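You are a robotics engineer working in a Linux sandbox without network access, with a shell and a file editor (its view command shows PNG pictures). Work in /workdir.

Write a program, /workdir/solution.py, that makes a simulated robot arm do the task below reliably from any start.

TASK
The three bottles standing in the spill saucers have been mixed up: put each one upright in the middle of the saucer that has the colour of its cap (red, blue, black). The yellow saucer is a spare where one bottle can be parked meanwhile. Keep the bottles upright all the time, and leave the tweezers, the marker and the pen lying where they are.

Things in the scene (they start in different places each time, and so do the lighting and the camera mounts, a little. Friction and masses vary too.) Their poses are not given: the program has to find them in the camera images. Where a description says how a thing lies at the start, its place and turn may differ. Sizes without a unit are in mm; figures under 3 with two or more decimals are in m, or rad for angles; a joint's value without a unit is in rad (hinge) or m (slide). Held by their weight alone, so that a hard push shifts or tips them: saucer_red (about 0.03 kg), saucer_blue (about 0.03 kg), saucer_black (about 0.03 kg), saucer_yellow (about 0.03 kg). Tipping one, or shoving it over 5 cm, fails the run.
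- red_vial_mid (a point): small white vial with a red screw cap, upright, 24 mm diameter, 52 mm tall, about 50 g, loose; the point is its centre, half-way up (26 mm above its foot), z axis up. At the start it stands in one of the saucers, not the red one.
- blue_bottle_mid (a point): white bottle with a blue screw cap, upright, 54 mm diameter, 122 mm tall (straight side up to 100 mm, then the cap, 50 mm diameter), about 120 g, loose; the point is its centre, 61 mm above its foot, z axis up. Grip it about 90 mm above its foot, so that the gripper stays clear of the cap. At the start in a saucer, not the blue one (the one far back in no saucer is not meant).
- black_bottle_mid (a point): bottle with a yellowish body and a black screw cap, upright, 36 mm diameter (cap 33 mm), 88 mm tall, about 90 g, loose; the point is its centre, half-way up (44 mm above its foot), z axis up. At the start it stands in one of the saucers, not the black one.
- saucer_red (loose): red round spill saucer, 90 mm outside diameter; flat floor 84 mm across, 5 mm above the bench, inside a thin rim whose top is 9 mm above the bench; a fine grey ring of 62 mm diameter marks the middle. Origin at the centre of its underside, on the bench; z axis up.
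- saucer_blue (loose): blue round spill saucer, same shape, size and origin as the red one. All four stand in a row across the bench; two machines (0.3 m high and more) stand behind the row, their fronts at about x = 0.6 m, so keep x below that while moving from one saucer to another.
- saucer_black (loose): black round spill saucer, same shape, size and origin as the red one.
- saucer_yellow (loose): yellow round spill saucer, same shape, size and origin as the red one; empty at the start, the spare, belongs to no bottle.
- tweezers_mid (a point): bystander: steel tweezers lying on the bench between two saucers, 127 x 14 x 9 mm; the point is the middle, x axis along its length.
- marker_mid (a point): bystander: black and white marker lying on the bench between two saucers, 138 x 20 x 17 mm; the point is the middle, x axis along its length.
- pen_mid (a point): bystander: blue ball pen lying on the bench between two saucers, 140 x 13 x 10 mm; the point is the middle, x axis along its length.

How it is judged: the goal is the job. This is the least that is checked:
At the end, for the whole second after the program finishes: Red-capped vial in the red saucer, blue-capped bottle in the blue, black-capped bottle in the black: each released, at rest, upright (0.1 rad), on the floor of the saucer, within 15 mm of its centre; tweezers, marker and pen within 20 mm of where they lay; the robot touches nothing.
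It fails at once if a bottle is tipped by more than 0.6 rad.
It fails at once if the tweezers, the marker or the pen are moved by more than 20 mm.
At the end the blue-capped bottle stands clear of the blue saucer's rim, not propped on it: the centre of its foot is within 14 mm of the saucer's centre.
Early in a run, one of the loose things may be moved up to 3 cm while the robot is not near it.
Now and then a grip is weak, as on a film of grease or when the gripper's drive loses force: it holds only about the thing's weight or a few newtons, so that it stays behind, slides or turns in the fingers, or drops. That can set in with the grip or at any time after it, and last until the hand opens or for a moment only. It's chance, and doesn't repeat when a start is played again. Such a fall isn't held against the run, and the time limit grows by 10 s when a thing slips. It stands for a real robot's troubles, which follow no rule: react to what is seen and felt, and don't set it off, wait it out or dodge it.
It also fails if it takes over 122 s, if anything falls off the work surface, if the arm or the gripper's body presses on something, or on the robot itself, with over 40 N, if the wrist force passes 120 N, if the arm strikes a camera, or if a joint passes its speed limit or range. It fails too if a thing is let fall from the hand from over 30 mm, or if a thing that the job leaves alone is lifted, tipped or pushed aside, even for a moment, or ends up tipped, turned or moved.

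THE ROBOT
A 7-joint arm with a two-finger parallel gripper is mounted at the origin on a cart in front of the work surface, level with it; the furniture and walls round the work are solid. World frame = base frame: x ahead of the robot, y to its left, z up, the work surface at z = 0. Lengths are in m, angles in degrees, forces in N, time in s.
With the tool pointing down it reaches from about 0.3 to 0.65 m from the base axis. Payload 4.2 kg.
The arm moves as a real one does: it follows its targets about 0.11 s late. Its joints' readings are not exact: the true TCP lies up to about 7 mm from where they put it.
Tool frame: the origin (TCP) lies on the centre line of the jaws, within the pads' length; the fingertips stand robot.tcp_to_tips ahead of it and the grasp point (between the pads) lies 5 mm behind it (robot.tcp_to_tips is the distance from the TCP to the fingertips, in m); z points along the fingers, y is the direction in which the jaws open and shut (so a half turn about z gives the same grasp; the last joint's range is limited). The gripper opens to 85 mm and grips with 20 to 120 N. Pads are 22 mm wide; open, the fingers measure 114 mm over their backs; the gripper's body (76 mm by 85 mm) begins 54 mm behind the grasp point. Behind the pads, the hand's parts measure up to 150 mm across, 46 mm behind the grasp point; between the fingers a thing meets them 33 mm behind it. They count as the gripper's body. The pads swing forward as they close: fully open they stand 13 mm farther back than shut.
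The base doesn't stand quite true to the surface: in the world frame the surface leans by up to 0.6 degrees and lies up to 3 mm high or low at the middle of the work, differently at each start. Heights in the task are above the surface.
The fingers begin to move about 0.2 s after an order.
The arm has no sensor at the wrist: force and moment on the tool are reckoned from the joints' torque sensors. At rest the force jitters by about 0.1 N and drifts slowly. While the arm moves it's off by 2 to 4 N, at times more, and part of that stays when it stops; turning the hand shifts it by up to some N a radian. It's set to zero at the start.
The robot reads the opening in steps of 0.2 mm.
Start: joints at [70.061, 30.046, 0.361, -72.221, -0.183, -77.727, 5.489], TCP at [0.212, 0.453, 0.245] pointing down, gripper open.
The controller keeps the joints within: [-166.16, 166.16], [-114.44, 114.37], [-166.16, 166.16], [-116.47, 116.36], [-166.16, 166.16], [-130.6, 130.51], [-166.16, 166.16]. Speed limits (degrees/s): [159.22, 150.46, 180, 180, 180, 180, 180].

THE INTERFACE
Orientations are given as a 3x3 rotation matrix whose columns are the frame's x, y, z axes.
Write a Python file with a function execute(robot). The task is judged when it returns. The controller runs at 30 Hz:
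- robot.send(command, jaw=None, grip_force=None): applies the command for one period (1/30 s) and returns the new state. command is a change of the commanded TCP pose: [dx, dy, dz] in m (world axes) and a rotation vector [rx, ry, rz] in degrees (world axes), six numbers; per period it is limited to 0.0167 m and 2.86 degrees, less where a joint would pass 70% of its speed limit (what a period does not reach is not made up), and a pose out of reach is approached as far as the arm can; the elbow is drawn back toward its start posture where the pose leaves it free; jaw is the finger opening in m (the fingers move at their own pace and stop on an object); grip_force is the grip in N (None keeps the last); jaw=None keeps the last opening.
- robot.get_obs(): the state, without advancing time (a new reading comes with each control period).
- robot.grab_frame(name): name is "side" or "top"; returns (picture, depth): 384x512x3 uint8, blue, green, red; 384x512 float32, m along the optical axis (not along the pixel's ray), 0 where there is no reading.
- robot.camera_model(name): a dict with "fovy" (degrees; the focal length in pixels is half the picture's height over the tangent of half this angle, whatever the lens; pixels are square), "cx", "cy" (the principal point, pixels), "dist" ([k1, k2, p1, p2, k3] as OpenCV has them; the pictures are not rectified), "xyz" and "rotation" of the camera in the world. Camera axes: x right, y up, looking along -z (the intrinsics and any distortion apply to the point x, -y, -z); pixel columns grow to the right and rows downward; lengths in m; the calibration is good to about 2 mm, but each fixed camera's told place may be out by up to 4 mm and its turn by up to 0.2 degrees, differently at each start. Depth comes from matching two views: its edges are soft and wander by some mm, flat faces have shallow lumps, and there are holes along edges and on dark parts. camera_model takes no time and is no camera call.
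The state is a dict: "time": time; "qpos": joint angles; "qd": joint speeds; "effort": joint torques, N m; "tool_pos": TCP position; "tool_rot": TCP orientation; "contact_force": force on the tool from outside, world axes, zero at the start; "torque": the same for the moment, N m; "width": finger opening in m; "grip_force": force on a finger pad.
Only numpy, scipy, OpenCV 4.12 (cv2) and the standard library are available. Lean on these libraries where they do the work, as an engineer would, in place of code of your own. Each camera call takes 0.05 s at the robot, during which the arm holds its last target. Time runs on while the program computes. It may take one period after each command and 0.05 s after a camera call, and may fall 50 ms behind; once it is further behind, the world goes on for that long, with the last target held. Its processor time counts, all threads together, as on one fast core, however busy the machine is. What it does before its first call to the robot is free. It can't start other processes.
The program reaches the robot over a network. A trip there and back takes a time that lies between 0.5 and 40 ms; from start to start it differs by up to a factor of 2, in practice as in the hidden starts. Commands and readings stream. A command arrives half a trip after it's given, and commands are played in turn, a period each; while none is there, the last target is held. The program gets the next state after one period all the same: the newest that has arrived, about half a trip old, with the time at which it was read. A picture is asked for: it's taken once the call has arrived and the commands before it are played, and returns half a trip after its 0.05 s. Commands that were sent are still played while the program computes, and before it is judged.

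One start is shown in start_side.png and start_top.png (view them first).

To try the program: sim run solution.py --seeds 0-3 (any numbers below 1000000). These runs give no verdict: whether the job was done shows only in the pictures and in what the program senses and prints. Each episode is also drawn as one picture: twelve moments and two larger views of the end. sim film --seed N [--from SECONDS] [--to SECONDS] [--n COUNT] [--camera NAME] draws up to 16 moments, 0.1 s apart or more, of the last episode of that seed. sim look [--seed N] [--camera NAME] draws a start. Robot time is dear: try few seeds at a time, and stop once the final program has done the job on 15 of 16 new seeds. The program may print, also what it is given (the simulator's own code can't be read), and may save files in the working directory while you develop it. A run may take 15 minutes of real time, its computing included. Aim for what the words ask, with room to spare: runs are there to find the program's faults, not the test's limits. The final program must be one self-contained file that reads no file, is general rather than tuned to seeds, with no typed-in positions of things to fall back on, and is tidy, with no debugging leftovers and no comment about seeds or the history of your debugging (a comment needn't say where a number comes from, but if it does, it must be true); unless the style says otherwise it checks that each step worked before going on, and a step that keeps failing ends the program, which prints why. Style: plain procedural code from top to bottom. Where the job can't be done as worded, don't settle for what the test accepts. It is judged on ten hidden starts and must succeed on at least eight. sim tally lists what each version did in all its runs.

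View /workdir/start_side.png

View /workdir/start_top.png

```bash
cd /workdir; ls -la; sim --help; sim run --help; nproc; python3 -c "import cv2,scipy,numpy;print(cv2.__version__,scipy.__version__,numpy.__version__)"; python3 -c "import matplotlib"
```

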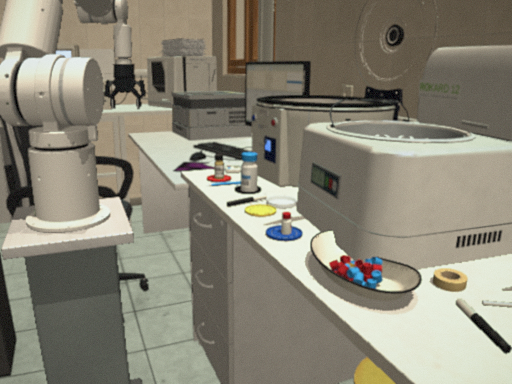

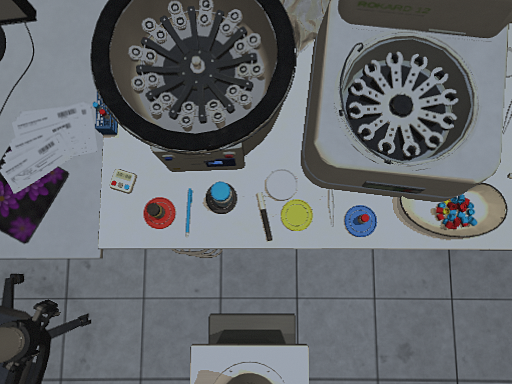

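```text
total 632
drwxr-xr-x  3 agent agent   4096 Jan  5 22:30 .
drwxr-xr-x 23 root  root    4096 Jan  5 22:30 ..
drwxr-xr-x  2 agent agent   4096 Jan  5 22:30 pics
-rw-r--r--  1 agent agent 334220 Jan  1  1970 start_side.png
-rw-r--r--  1 agent agent 296734 Jan  1  1970 start_top.png
usage: sim [-h] {run,look,film,tally} ...

positional arguments:
  {run,look,film,tally}

options:
  -h, --help            show this help message and exit
usage: sim run [-h] [--seeds SEEDS] [--film] program

positional arguments:
  program

options:
  -h, --help     show this help message and exit
  --seeds SEEDS
  --film
4
4.12.0 1.16.1 2.3.5
Traceback (most recent call last):
  File "<string>", line 1, in <module>
    import matplotlib
ModuleNotFoundError: No module named 'matplotlib'
```

```bash
cd /workdir; mkdir -p data; cat > probe.py <<'E'
import numpy as np, pickle, time, os
def execute(robot):
    d={'obs':robot.get_obs(),'tips':robot.tcp_to_tips}
    for c in ('top','side'):
        d[c+'_m']=robot.camera_model(c)
        d[c]=[robot.grab_frame(c) for _ in range(5)]
    n=len(os.listdir('/workdir/data'))
    print(n,d['obs'],d['tips'],d['top_m'],d['side_m'],[a for a in dir(robot) if a[0]!='_'])
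    pickle.dump(d,open('/workdir/data/p_%.5f.pkl'%abs(d['top_m']['xyz'][0]),'wb'))
E
sim run probe.py --seeds 0-5; ls data pics; sim look --help; sim film --help
```

```text
seed 0: ran (1.87 s)
  peaks (forces smoothed over 0.04 s; joint_speed as a share of its limit): {'wrist_N': 0.05, 'joint_speed': 0.0}
  printed:
    0 {'time': 0.0, 'qpos': array([ 70.05979358,  30.07459295,   0.36874388, -72.2524068 ,
            -0.17992689, -77.73128917,   5.49180723]), 'qd': array([-0.19625415, -0.08920148, -0.16301847, -0.00548388,  0.0984845 ,
            0.28931398,  0.02831695]), 'effort': array([-6.99387810e-02, -5.82159490e+01, -4.75267686e+00,  2.75760505e+01,
           -1.38993208e+00, -2.86030232e-02,  2.37901539e-02]), 'tool_pos': array([0.211779  , 0.45265382, 0.24490445]), 'tool_rot': array([[ 4.23805279e-01,  9.05753194e-01, -4.85703870e-04],
           [ 9.05752753e-01, -4.23805553e-01, -8.96268113e-04],
           [-1.01764170e-03, -6.00844597e-05, -9.99999480e-01]]), 'contact_force': array([0., 0., 0.]), 'torque': array([-0.00160423, -0.00103768, -0.00241302]), 'grip_force': 0.0, 'width': 0.0855} 0.014 {'fovy': 42.70186953213808, 'cx': 255.06024217104832, 'cy': 194.57586310386992, 'dist': array([0.04085791, 0.        , 0.        , 0.        , 0.        ]), 'xyz': array([0.37019283, 0.00723496, 1.37493282]), 'rotation': array([[ 0.00406355,  0.99130161, -0.13154695],
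           [-0.999986  ,  0.00358244, -0.0038938 ],
           [-0.00338867,  0.13156093,  0.99130229]])} {'fovy': 48.55607510386373, 'cx': 258.8336491428393, 'cy': 182.0139043103704, 'dist': array([-0.10784346,  0.        ,  0.        ,  0.        ,  0.        ]), 'xyz': array([ 0.01131451, -1.18306655,  0.37312651]), 'rotation': array([[ 0.91199783,  0.11414063, -0.39399477],
           [-0.40950768,  0.19776563, -0.89061339],
           [-0.02373655,  0.97358136,  0.22710329]])} ['MotionError', 'camera_model', 'get_obs', 'grab_frame', 'send', 'tcp_to_tips']
seed 1: ran (1.91 s)
  peaks (forces smoothed over 0.04 s; joint_speed as a share of its limit): {'wrist_N': 0.03, 'joint_speed': 0.0}
  printed:
    2 {'time': 0.0, 'qpos': array([ 70.06205303,  30.07604743,   0.3662214 , -72.25433782,
            -0.17935613, -77.72652925,   5.48816397]), 'qd': array([-0.16972575, -0.01252069,  0.20353667,  0.15756791,  0.11348231,
            0.14487833,  0.07699701]), 'effort': array([-5.30110844e-01, -7.26887737e+01, -4.78877610e+00,  2.76978827e+01,
           -1.38726820e+00,  9.51529885e-03,  2.33944843e-02]), 'tool_pos': array([0.2117799 , 0.45266307, 0.24488408]), 'tool_rot': array([[ 4.23748333e-01,  9.05779848e-01, -4.66262873e-04],
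           [ 9.05779424e-01, -4.23748587e-01, -8.77868154e-04],
           [-9.92733516e-04, -5.03361493e-05, -9.99999506e-01]]), 'contact_force': array([0., 0., 0.]), 'torque': array([ 0.00238119, -0.00544806,  0.00161186]), 'grip_force': 0.0, 'width': 0.0855} 0.014 {'fovy': 42.70186953213808, 'cx': 255.06024217104832, 'cy': 194.57586310386992, 'dist': array([0.04085791, 0.        , 0.        , 0.        , 0.        ]), 'xyz': array([0.38354718, 0.00419217, 1.37040925]), 'rotation': array([[-0.0192329 ,  0.99491493, -0.09886546],
           [-0.9997932 , -0.0184847 ,  0.00847828],
           [ 0.00660767,  0.09900807,  0.99506469]])} {'fovy': 48.55607510386373, 'cx': 258.8336491428393, 'cy': 182.0139043103704, 'dist': array([-0.10784346,  0.        ,  0.        ,  0.        ,  0.        ]), 'xyz': array([ 0.03211108, -1.17555154,  0.40455928]), 'rotation': array([[ 0.91673587,  0.12219074, -0.38034821],
           [-0.39911742,  0.23881098, -0.88525397],
           [-0.01733851,  0.96334767,  0.26769505]])} ['MotionError', 'camera_model', 'get_obs', 'grab_frame', 'send', 'tcp_to_tips']
seed 2: ran (1.93 s)
  peaks (forces smoothed over 0.04 s; joint_speed as a share of its limit): {'wrist_N': 0.03, 'joint_speed': 0.0}
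  printed:
    3 {'time': 0.0, 'qpos': array([ 70.06401741,  30.07638985,   0.36733285, -72.25254836,
            -0.181424  , -77.72491665,   5.48938834]), 'qd': array([ 0.12081669,  0.06748509,  0.12389822, -0.14849382,  0.09831673,
            0.04554116,  0.0340164 ]), 'effort': array([ 4.10978451e-02, -7.34513963e+01, -4.76529945e+00,  2.75547777e+01,
           -1.37782926e+00, -3.57658865e-02, -4.18647553e-03]), 'tool_pos': array([0.21177593, 0.45269316, 0.24489146]), 'tool_rot': array([[ 4.23714584e-01,  9.05795657e-01, -4.24250005e-04],
           [ 9.05795271e-01, -4.23714795e-01, -8.36077187e-04],
           [-9.37076088e-04, -3.00255510e-05, -9.99999560e-01]]), 'contact_force': array([0., 0., 0.]), 'torque': array([ 0.0005997 ,  0.00312865, -0.00170398]), 'grip_force': 0.0, 'width': 0.0855} 0.014 {'fovy': 42.70186953213808, 'cx': 255.06024217104832, 'cy': 194.57586310386992, 'dist': array([0.04085791, 0.        , 0.        , 0.        , 0.        ]), 'xyz': array([ 0.35426784, -0.0128079 ,  1.39494681]), 'rotation': array([[-0.02890976,  0.99125301, -0.12876994],
           [-0.99949739, -0.03034279, -0.00918039],
           [-0.01300733,  0.12843982,  0.991632  ]])} {'fovy': 48.55607510386373, 'cx': 258.8336491428393, 'cy': 182.0139043103704, 'dist': array([-0.10784346,  0.        ,  0.        ,  0.        ,  0.        ]), 'xyz': array([ 0.03261783, -1.18475954,  0.38494165]), 'rotation': array([[ 0.91797394,  0.10701615, -0.38193114],
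           [-0.39613744,  0.19886933, -0.89639618],
           [-0.01997448,  0.97416556,  0.22494997]])} ['MotionError', 'camera_model', 'get_obs', 'grab_frame', 'send', 'tcp_to_tips']
seed 3: ran (1.89 s)
  peaks (forces smoothed over 0.04 s; joint_speed as a share of its limit): {'wrist_N': 0.02, 'joint_speed': 0.0}
  printed:
    1 {'time': 0.0, 'qpos': array([ 70.06177389,  30.07603977,   0.3653013 , -72.25276738,
            -0.17700957, -77.72737296,   5.48996759]), 'qd': array([ 0.01828611,  0.10670818, -0.04628912, -0.08990783,  0.00881941,
           -0.14000602, -0.00029049]), 'effort': array([ 5.76987961e-01, -5.82570117e+01, -4.54956795e+00,  2.75410493e+01,
           -1.34952826e+00, -1.49197376e-02,  2.88265893e-02]), 'tool_pos': array([0.21177729, 0.45266765, 0.24489112]), 'tool_rot': array([[ 4.23801819e-01,  9.05754810e-01, -4.92103982e-04],
           [ 9.05754410e-01, -4.23802096e-01, -8.55120367e-04],
           [-9.83084085e-04, -8.33237858e-05, -9.99999513e-01]]), 'contact_force': array([0., 0., 0.]), 'torque': array([-0.00158479, -0.00220314, -0.00336899]), 'grip_force': 0.0, 'width': 0.0855} 0.014 {'fovy': 42.70186953213808, 'cx': 255.06024217104832, 'cy': 194.57586310386992, 'dist': array([0.04085791, 0.        , 0.        , 0.        , 0.        ]), 'xyz': array([ 0.3584154 , -0.00767635,  1.38719024]), 'rotation': array([[-0.01245226,  0.99214826, -0.12444582],
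           [-0.99988902, -0.01337298, -0.00656586],
           [-0.00817852,  0.12435025,  0.99220468]])} {'fovy': 48.55607510386373, 'cx': 258.8336491428393, 'cy': 182.0139043103704, 'dist': array([-0.10784346,  0.        ,  0.        ,  0.        ,  0.        ]), 'xyz': array([ 0.00709136, -1.18651414,  0.37998567]), 'rotation': array([[ 0.91653188,  0.06455301, -0.3947179 ],
           [-0.3983093 ,  0.23692916, -0.88612317],
           [ 0.03631826,  0.96937995,  0.2428652 ]])} ['MotionError', 'camera_model', 'get_obs', 'grab_frame', 'send', 'tcp_to_tips']
seed 4: ran (1.87 s)
  peaks (forces smoothed over 0.04 s; joint_speed as a share of its limit): {'wrist_N': 0.02, 'joint_speed': 0.0}
  printed:
    5 {'time': 0.0, 'qpos': array([ 70.06234166,  30.07611639,   0.36682439, -72.25141912,
            -0.17899775, -77.72762599,   5.48598014]), 'qd': array([-0.05756866, -0.08392679, -0.10348921,  0.03846553,  0.0828011 ,
           -0.00583624, -0.01792687]), 'effort': array([-3.73554138e-01, -5.77341677e+01, -4.76362424e+00,  2.00902161e+01,
           -1.40701647e+00,  3.40875960e-02, -1.03986025e-02]), 'tool_pos': array([0.21177623, 0.4526813 , 0.24489786]), 'tool_rot': array([[ 4.23702352e-01,  9.05801358e-01, -4.66688112e-04],
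           [ 9.05800966e-01, -4.23702604e-01, -8.45210906e-04],
           [-9.63330154e-04, -6.46086944e-05, -9.99999534e-01]]), 'contact_force': array([0., 0., 0.]), 'torque': array([ 0.00625761, -0.00449448,  0.00671996]), 'grip_force': 0.0, 'width': 0.0855} 0.014 {'fovy': 42.70186953213808, 'cx': 255.06024217104832, 'cy': 194.57586310386992, 'dist': array([0.04085791, 0.        , 0.        , 0.        , 0.        ]), 'xyz': array([0.38202274, 0.00435318, 1.37061442]), 'rotation': array([[-0.0313915 ,  0.99130909, -0.12775315],
           [-0.99948393, -0.0302618 ,  0.01077463],
           [ 0.00681495,  0.12802545,  0.99174747]])} {'fovy': 48.55607510386373, 'cx': 258.8336491428393, 'cy': 182.0139043103704, 'dist': array([-0.10784346,  0.        ,  0.        ,  0.        ,  0.        ]), 'xyz': array([ 0.02027278, -1.17309757,  0.40845714]), 'rotation': array([[ 0.91274667,  0.08511852, -0.39956019],
           [-0.40814994,  0.23195777, -0.88295482],
           [ 0.01752528,  0.96899455,  0.24645981]])} ['MotionError', 'camera_model', 'get_obs', 'grab_frame', 'send', 'tcp_to_tips']
seed 5: ran (1.93 s)
  peaks (forces smoothed over 0.04 s; joint_speed as a share of its limit): {'wrist_N': 0.04, 'joint_speed': 0.0}
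  printed:
    4 {'time': 0.0, 'qpos': array([ 70.06247833,  30.07448239,   0.36641593, -72.25556207,
            -0.17866272, -77.72977103,   5.48542011]), 'qd': array([-0.09605327, -0.17349605,  0.04602158,  0.01964065,  0.09510127,
           -0.29616875, -0.12289648]), 'effort': array([-6.31016728e-02, -7.35400483e+01, -4.79536075e+00,  2.75095275e+01,
           -1.40249095e+00, -4.27200243e-02,  3.43176777e-02]), 'tool_pos': array([0.21176233, 0.45264193, 0.24489019]), 'tool_rot': array([[ 4.23697812e-01,  9.05803466e-01, -4.95818809e-04],
           [ 9.05802999e-01, -4.23698098e-01, -9.21085128e-04],
           [-1.04439959e-03, -5.88524115e-05, -9.99999453e-01]]), 'contact_force': array([0., 0., 0.]), 'torque': array([-0.00052884,  0.00141554,  0.00226912]), 'grip_force': 0.0, 'width': 0.0855} 0.014 {'fovy': 42.70186953213808, 'cx': 255.06024217104832, 'cy': 194.57586310386992, 'dist': array([0.04085791, 0.        , 0.        , 0.        , 0.        ]), 'xyz': array([ 0.34803618, -0.00950726,  1.39531169]), 'rotation': array([[-0.01840791,  0.99016675, -0.13867575],
           [-0.99980466, -0.01922784, -0.00457511],
           [-0.00719656,  0.13856445,  0.99032727]])} {'fovy': 48.55607510386373, 'cx': 258.8336491428393, 'cy': 182.0139043103704, 'dist': array([-0.10784346,  0.        ,  0.        ,  0.        ,  0.        ]), 'xyz': array([ 0.04090216, -1.18902546,  0.3736888 ]), 'rotation': array([[ 0.92527758,  0.10869385, -0.3633828 ],
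           [-0.37853605,  0.20422624, -0.90277467],
           [-0.02391375,  0.97287064,  0.2301105 ]])} ['MotionError', 'camera_model', 'get_obs', 'grab_frame', 'send', 'tcp_to_tips']
6 run
data:
p_0.34804.pkl
p_0.35427.pkl
p_0.35842.pkl
p_0.37019.pkl
p_0.38202.pkl
p_0.38355.pkl

pics:
usage: sim look [-h] [--seed SEED] [--camera CAMERA]

options:
  -h, --help       show this help message and exit
  --seed SEED
  --camera CAMERA
usage: sim film [-h] [--seed SEED] [--from START] [--to STOP] [--n N]
                [--camera CAMERA]

options:
  -h, --help       show this help message and exit
  --seed SEED
  --from START
  --to STOP
  --n N
  --camera CAMERA
```

```bash
cd /workdir; cat > v.py <<'E'
import numpy as np,cv2,pickle,glob
def cloud(m,dep):
    f=192/np.tan(np.radians(m['fovy'])/2);K=np.array([[f,0,m['cx']],[0,f,m['cy']],[0,0,1]])
    u,v=np.meshgrid(np.arange(512.),np.arange(384.))
    p=cv2.undistortPoints(np.stack([u,v],-1).reshape(-1,1,2),K,m['dist']).reshape(384,512,2)
    r=np.stack([p[...,0],-p[...,1],-np.ones_like(u)],-1)@m['rotation'].T
    return m['xyz']+r*dep[...,None]
if __name__=='__main__':
  rows=[];rs=[]
  for fn in sorted(glob.glob('data/p_*')):
    d=pickle.load(open(fn,'rb'))
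    im,dep=d['top'][0];P=cloud(d['top_m'],dep)
    h=cv2.applyColorMap(np.clip((P[...,2]+.01)/.14*255,0,255).astype('u1'),cv2.COLORMAP_TURBO);h[dep==0]=0
    rows.append(cv2.resize(np.hstack([im[155:255,115:395],h[155:255,115:395]]),None,fx=3,fy=3,interpolation=cv2.INTER_NEAREST))
    im,dep=d['side'][0];P=cloud(d['side_m'],dep)
    h=cv2.applyColorMap(np.clip((P[...,1]+.4)/.8*255,0,255).astype('u1'),cv2.COLORMAP_TURBO);h[dep==0]=0
    rs.append(cv2.resize(np.hstack([im[130:260,185:325],h[130:260,185:325]]),None,fx=3,fy=3,interpolation=cv2.INTER_NEAREST))
  cv2.imwrite('a.png',np.vstack(rows));cv2.imwrite('b.png',np.vstack([np.hstack(rs[i:i+2]) for i in (0,2,4)]))
E
python3 v.py
```

View /workdir/a.png

View /workdir/b.png

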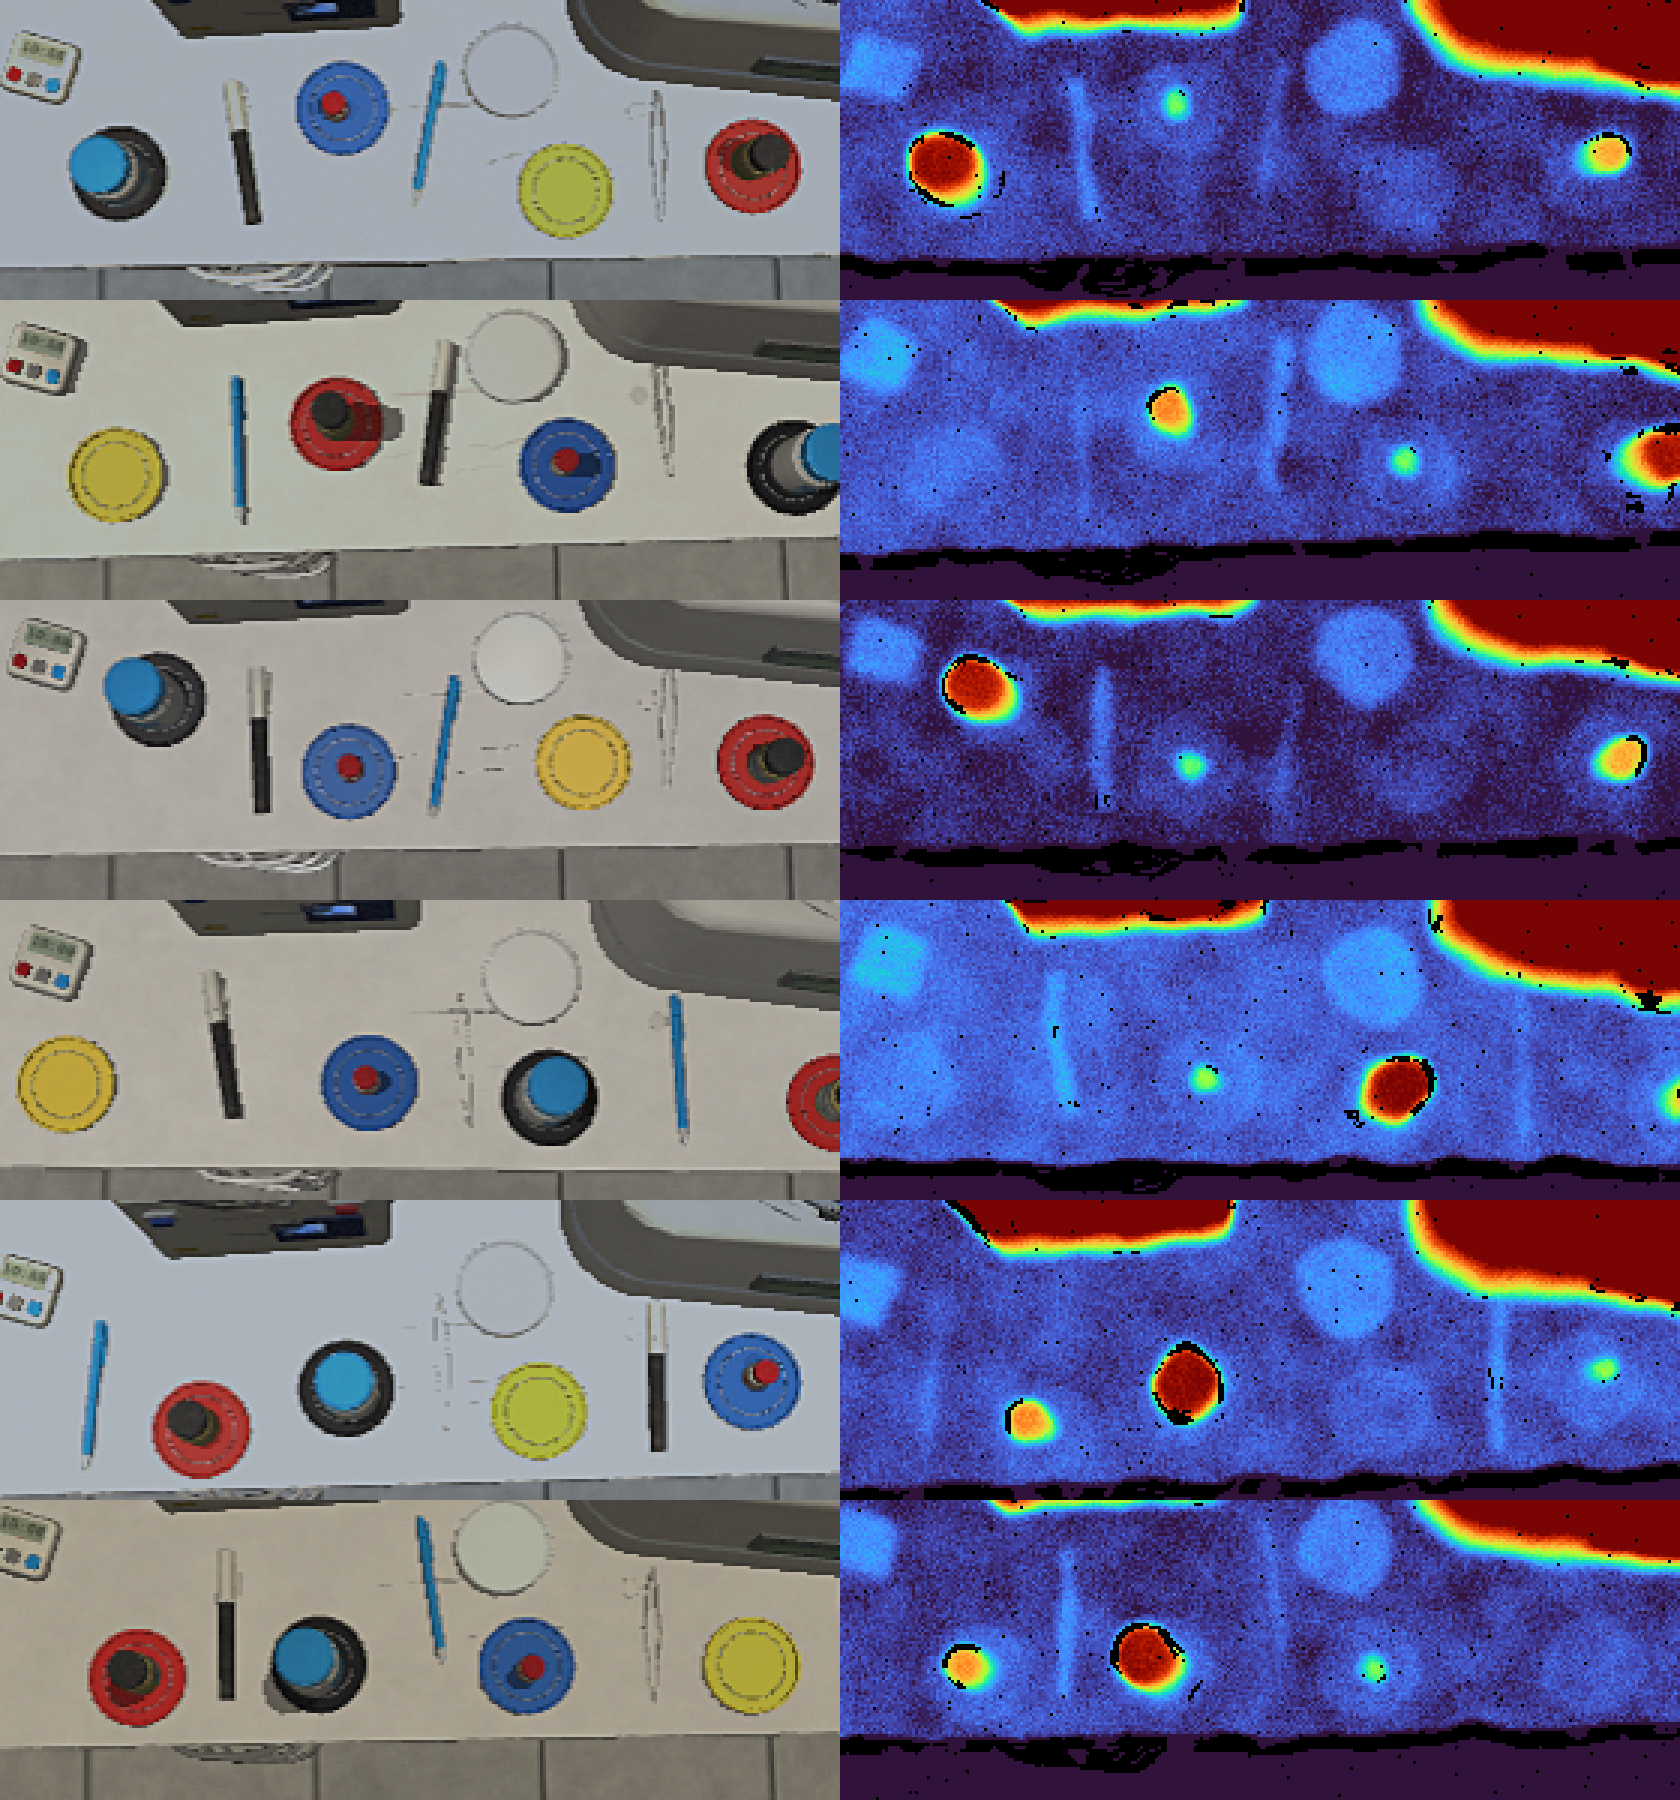

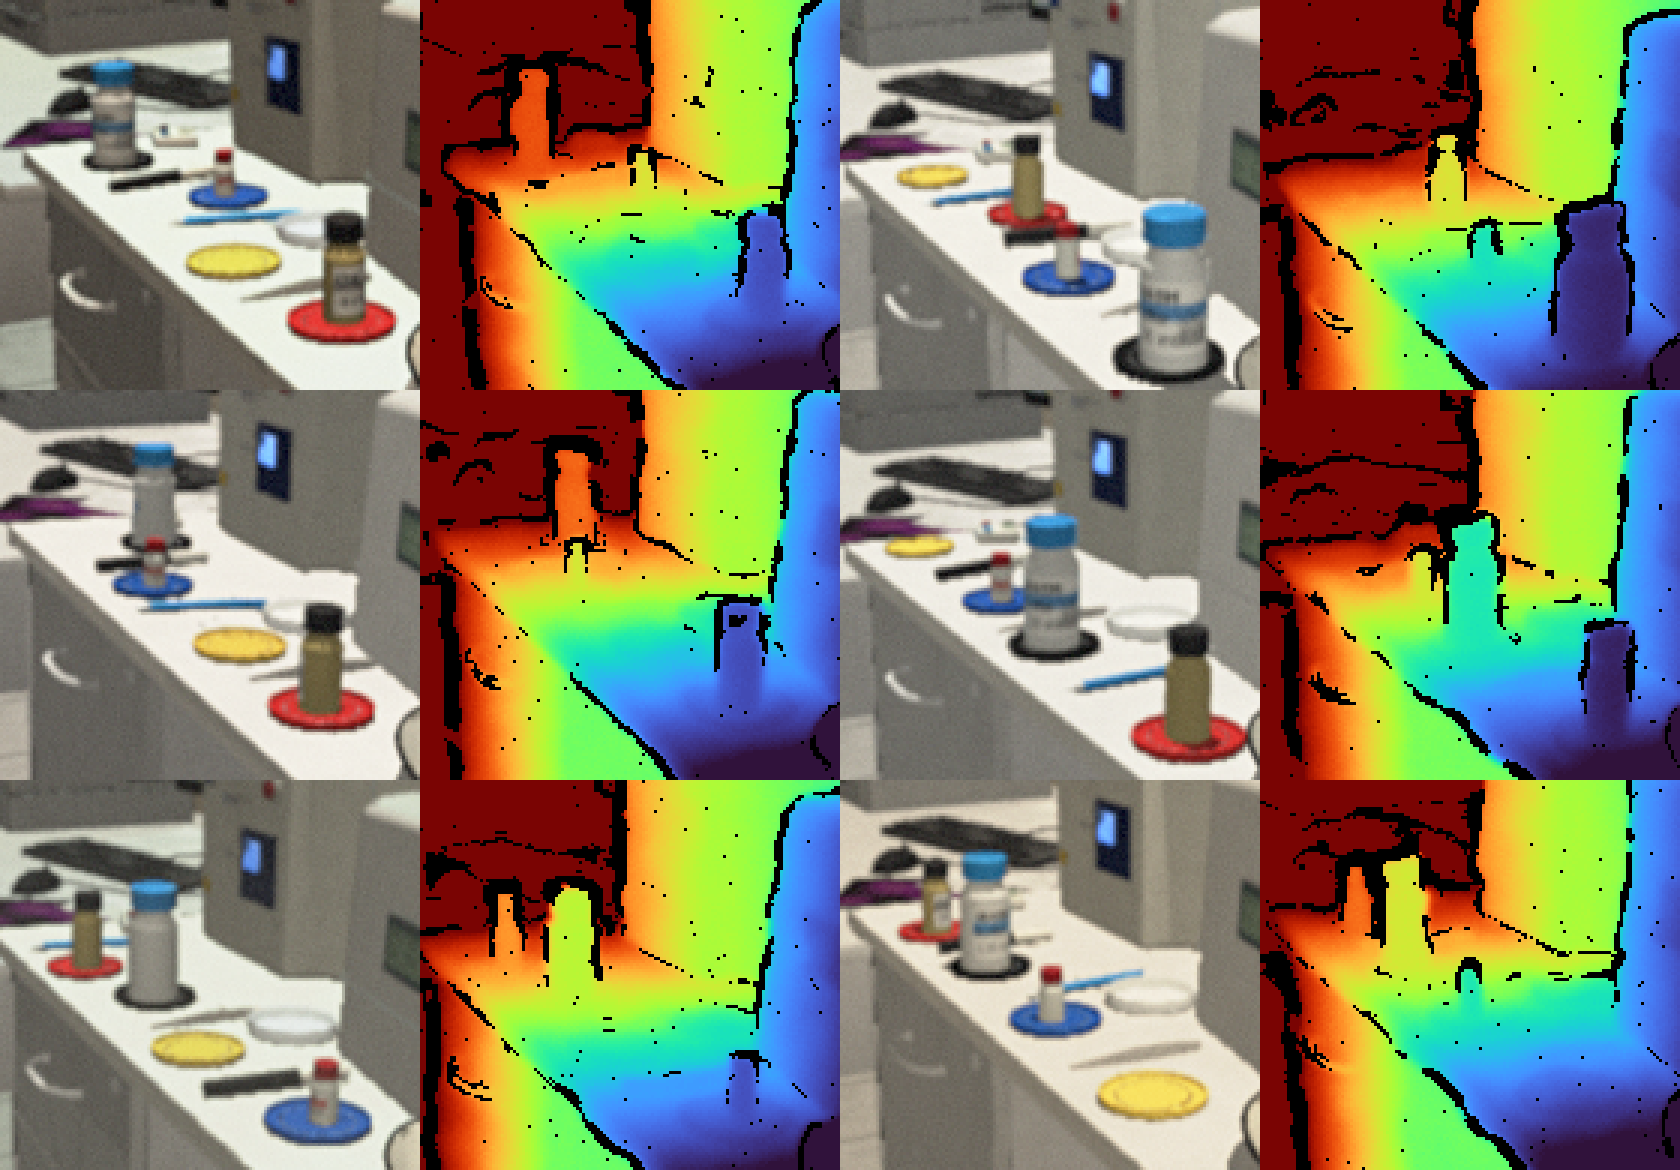

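```bash
cd /workdir; cat > v2.py <<'E'
from v import *
rows=[]
for fn in sorted(glob.glob('data/p_*')):
    d=pickle.load(open(fn,'rb'))
    H=np.full((100,250),-.05);C=np.zeros((100,250,3),'u1')
    for c in ('top',):
      deps=np.array([f[1] for f in d[c]]);print('temporal sd',np.median(deps.std(0)[190:240,120:380]))
      im,dep=d[c][0];P=cloud(d[c+'_m'],dep)[dep>0];col=im[dep>0]
      i=((.75-P[:,0])/.004).astype(int);j=((.5-P[:,1])/.004).astype(int);k=(i>=0)&(i<100)&(j>=0)&(j<250)
      np.maximum.at(H,(i[k],j[k]),P[k,2])
    for c in ('top','side'):
      im,dep=d[c][0];P=cloud(d[c+'_m'],dep)[dep>0]
      Q=P[(abs(P[:,2])<.015)&(P[:,0]>.43)&(P[:,0]<.6)&(abs(P[:,1])<.4)]
      for _ in range(4):
        A=np.c_[Q[:,0]-.5,Q[:,1],np.ones(len(Q))];w=np.linalg.lstsq(A,Q[:,2],rcond=None)[0];r=Q[:,2]-A@w;Q=Q[abs(r)<2*r.std()]
      print(fn,c,w.round(4),r.std())
    h=cv2.resize(cv2.applyColorMap(np.clip((H+.05)/.45*255,0,255).astype('u1'),cv2.COLORMAP_TURBO),None,fx=3,fy=3,interpolation=0)
    for x in (.4,.5,.6,.7): cv2.line(h,(0,int((.75-x)*750)),(750,int((.75-x)*750)),(255,255,255))
    for y in (-.4,-.2,0,.2,.4): cv2.line(h,(int((.5-y)*750),0),(int((.5-y)*750),300),(255,255,255))
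    rows.append(h)
cv2.imwrite('a.png',np.vstack([np.hstack(rows[i:i+2]) for i in (0,2,4)]))
E
python3 v2.py
cat > probe2.py <<'E'
import numpy as np, pickle
from scipy.spatial.transform import Rotation as Ro
def execute(robot):
    o=robot.get_obs();p=o['tool_pos'].copy();R=o['tool_rot'].copy()
    d={c+'_m':robot.camera_model(c) for c in ('top','side')};d['f']=[]
    def snap(): d['f'].append((robot.get_obs(),robot.grab_frame('top'),robot.grab_frame('side')))
    snap()
    for q,yaw,jaw,T in [((.47,.3,.2),0,.085,2),((.47,.3,.17),0,0,1.2),((.47,.1,.17),0,0,1.2),((.47,.1,.17),0,.085,1.2),((.47,-.1,.17),0,.085,1.2),((.47,-.3,.17),0,.085,1.2),((.47,-.3,.17),0,0,1.2),((.47,-.3,.17),-80,.085,2),((.32,-.1,.2),0,.085,2),((.32,.1,.2),0,.085,2)]:
        G=Ro.from_euler('z',yaw,degrees=True).as_matrix()@np.diag([1,-1,-1.])
        dl=np.r_[np.array(q)-p,Ro.from_matrix(G@R.T).as_rotvec(degrees=True)]
        t=np.linspace(0,1,int(T*30)+1);s=t**3*(10-15*t+6*t*t)
        for ds in np.diff(s): robot.send(dl*ds,jaw)
        for _ in range(12): o=robot.send(np.zeros(6))
        p=np.array(q);R=G;snap();print(q,o['tool_pos'].round(4),o['qpos'].round(0),o['contact_force'].round(2),o['width'])
    pickle.dump(d,open('/workdir/data/h.pkl','wb'))
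E
sim run probe2.py --seeds 0
cat > v3.py <<'E'
from v import *
d=pickle.load(open('data/h.pkl','rb'))
T=[cv2.resize(f[1][0][130:330,70:430],None,fx=1.6,fy=1.6,interpolation=cv2.INTER_CUBIC) for f in d['f']];T.append(T[0])
cv2.imwrite('b.png',np.vstack([np.hstack(T[i:i+3]) for i in (0,3,6,9)]))
T=[cv2.resize(f[2][0][50:260,170:350],None,fx=2.5,fy=2.5,interpolation=cv2.INTER_CUBIC) for f in d['f']];T.append(T[0])
cv2.imwrite('c.png',np.vstack([np.hstack(T[i:i+4]) for i in (0,4,8)]))
E
python3 v3.py
```

View /workdir/a.png

View /workdir/b.png

View /workdir/c.png

```text
temporal sd 0.0027554315
data/p_0.34804.pkl top [-0.0057  0.0062 -0.0024] 0.0035831559591205744
data/p_0.34804.pkl side [0.0153 0.0044 0.0053] 0.0034035775293394426
temporal sd 0.0027452002
data/p_0.35427.pkl top [0.0054 0.0103 0.0005] 0.0032643322815566964
data/p_0.35427.pkl side [0.0125 0.0087 0.0044] 0.002683094858631605
temporal sd 0.0027482472
data/p_0.35842.pkl top [ 0.0038  0.     -0.0051] 0.0034525543650941936
data/p_0.35842.pkl side [ 0.0181 -0.0068 -0.0046] 0.0033206426753841062
temporal sd 0.002640477
data/p_0.37019.pkl top [0.0035 0.0058 0.0054] 0.003210121611573909
data/p_0.37019.pkl side [0.0057 0.0055 0.0025] 0.002779693644111986
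temporal sd 0.0026348191
data/p_0.38202.pkl top [-0.0165 -0.0032  0.0019] 0.003182332965688303
data/p_0.38202.pkl side [-0.0087 -0.0027  0.0056] 0.002748955060060293
temporal sd 0.0028187092
data/p_0.38355.pkl top [-0.0262 -0.     -0.0004] 0.0034053699076474916
data/p_0.38355.pkl side [-0.0035 -0.0033  0.0017] 0.0027527920918217225
seed 0: ran (21.82 s)
  peaks (forces smoothed over 0.04 s; joint_speed as a share of its limit): {'wrist_N': 1.04, 'joint_speed': 0.38}
  printed:
    (0.47, 0.3, 0.2) [0.4706 0.3011 0.1991] [ 40.  43.  -5. -60.   3. -78.  35.] [ 2.45 -3.1  -1.29] 0.08504400000000001
    (0.47, 0.3, 0.17) [0.4695 0.2998 0.1677] [ 38.  43.  -1. -65.   1. -73.  37.] [ 3.29 -2.33  0.69] 0.0
    (0.47, 0.1, 0.17) [0.4699 0.1    0.1701] [ 21.  33.  -6. -83.   3. -64.  15.] [ 2.99 -2.39 -0.69] 0.0
    (0.47, 0.1, 0.17) [0.4702 0.1002 0.1704] [ 20.  33.  -4. -83.   3. -64.  16.] [ 2.17 -1.44 -0.65] 0.08504400000000001
    (0.47, -0.1, 0.17) [ 0.4701 -0.1004  0.1708] [ -3.  33.  -5. -83.   3. -64.  -9.] [ 2.5  -2.67 -0.91] 0.08504400000000001
    (0.47, -0.3, 0.17) [ 0.4708 -0.2988  0.1688] [-28.  42.   1. -66.  -1. -72. -27.] [ 1.59 -2.71 -1.35] 0.08504400000000001
    (0.47, -0.3, 0.17) [ 0.4695 -0.2994  0.1704] [-29.  41.   2. -66.  -2. -72. -27.] [ 3.99 -2.   -0.77] 0.0
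    (0.47, -0.3, 0.17) [ 0.4731 -0.2971  0.1691] [-24.  45.  -7. -62.   5. -73.  49.] [ 0.06 -8.06 -0.69] 0.08504400000000001
    (0.32, -0.1, 0.2) [ 0.3183 -0.1002  0.2003] [  -5.   10.   -4. -110.    1.  -60.  -10.] [ 2.4  -2.11 -1.23] 0.08504400000000001
    (0.32, 0.1, 0.2) [0.3211 0.0991 0.2007] [  29.   10.   -4. -110.    0.  -60.   25.] [ 2.82 -3.69 -0.32] 0.08504400000000001
seed 0 drawn, picture: /workdir/pics/film_7_0.png
1 run
```

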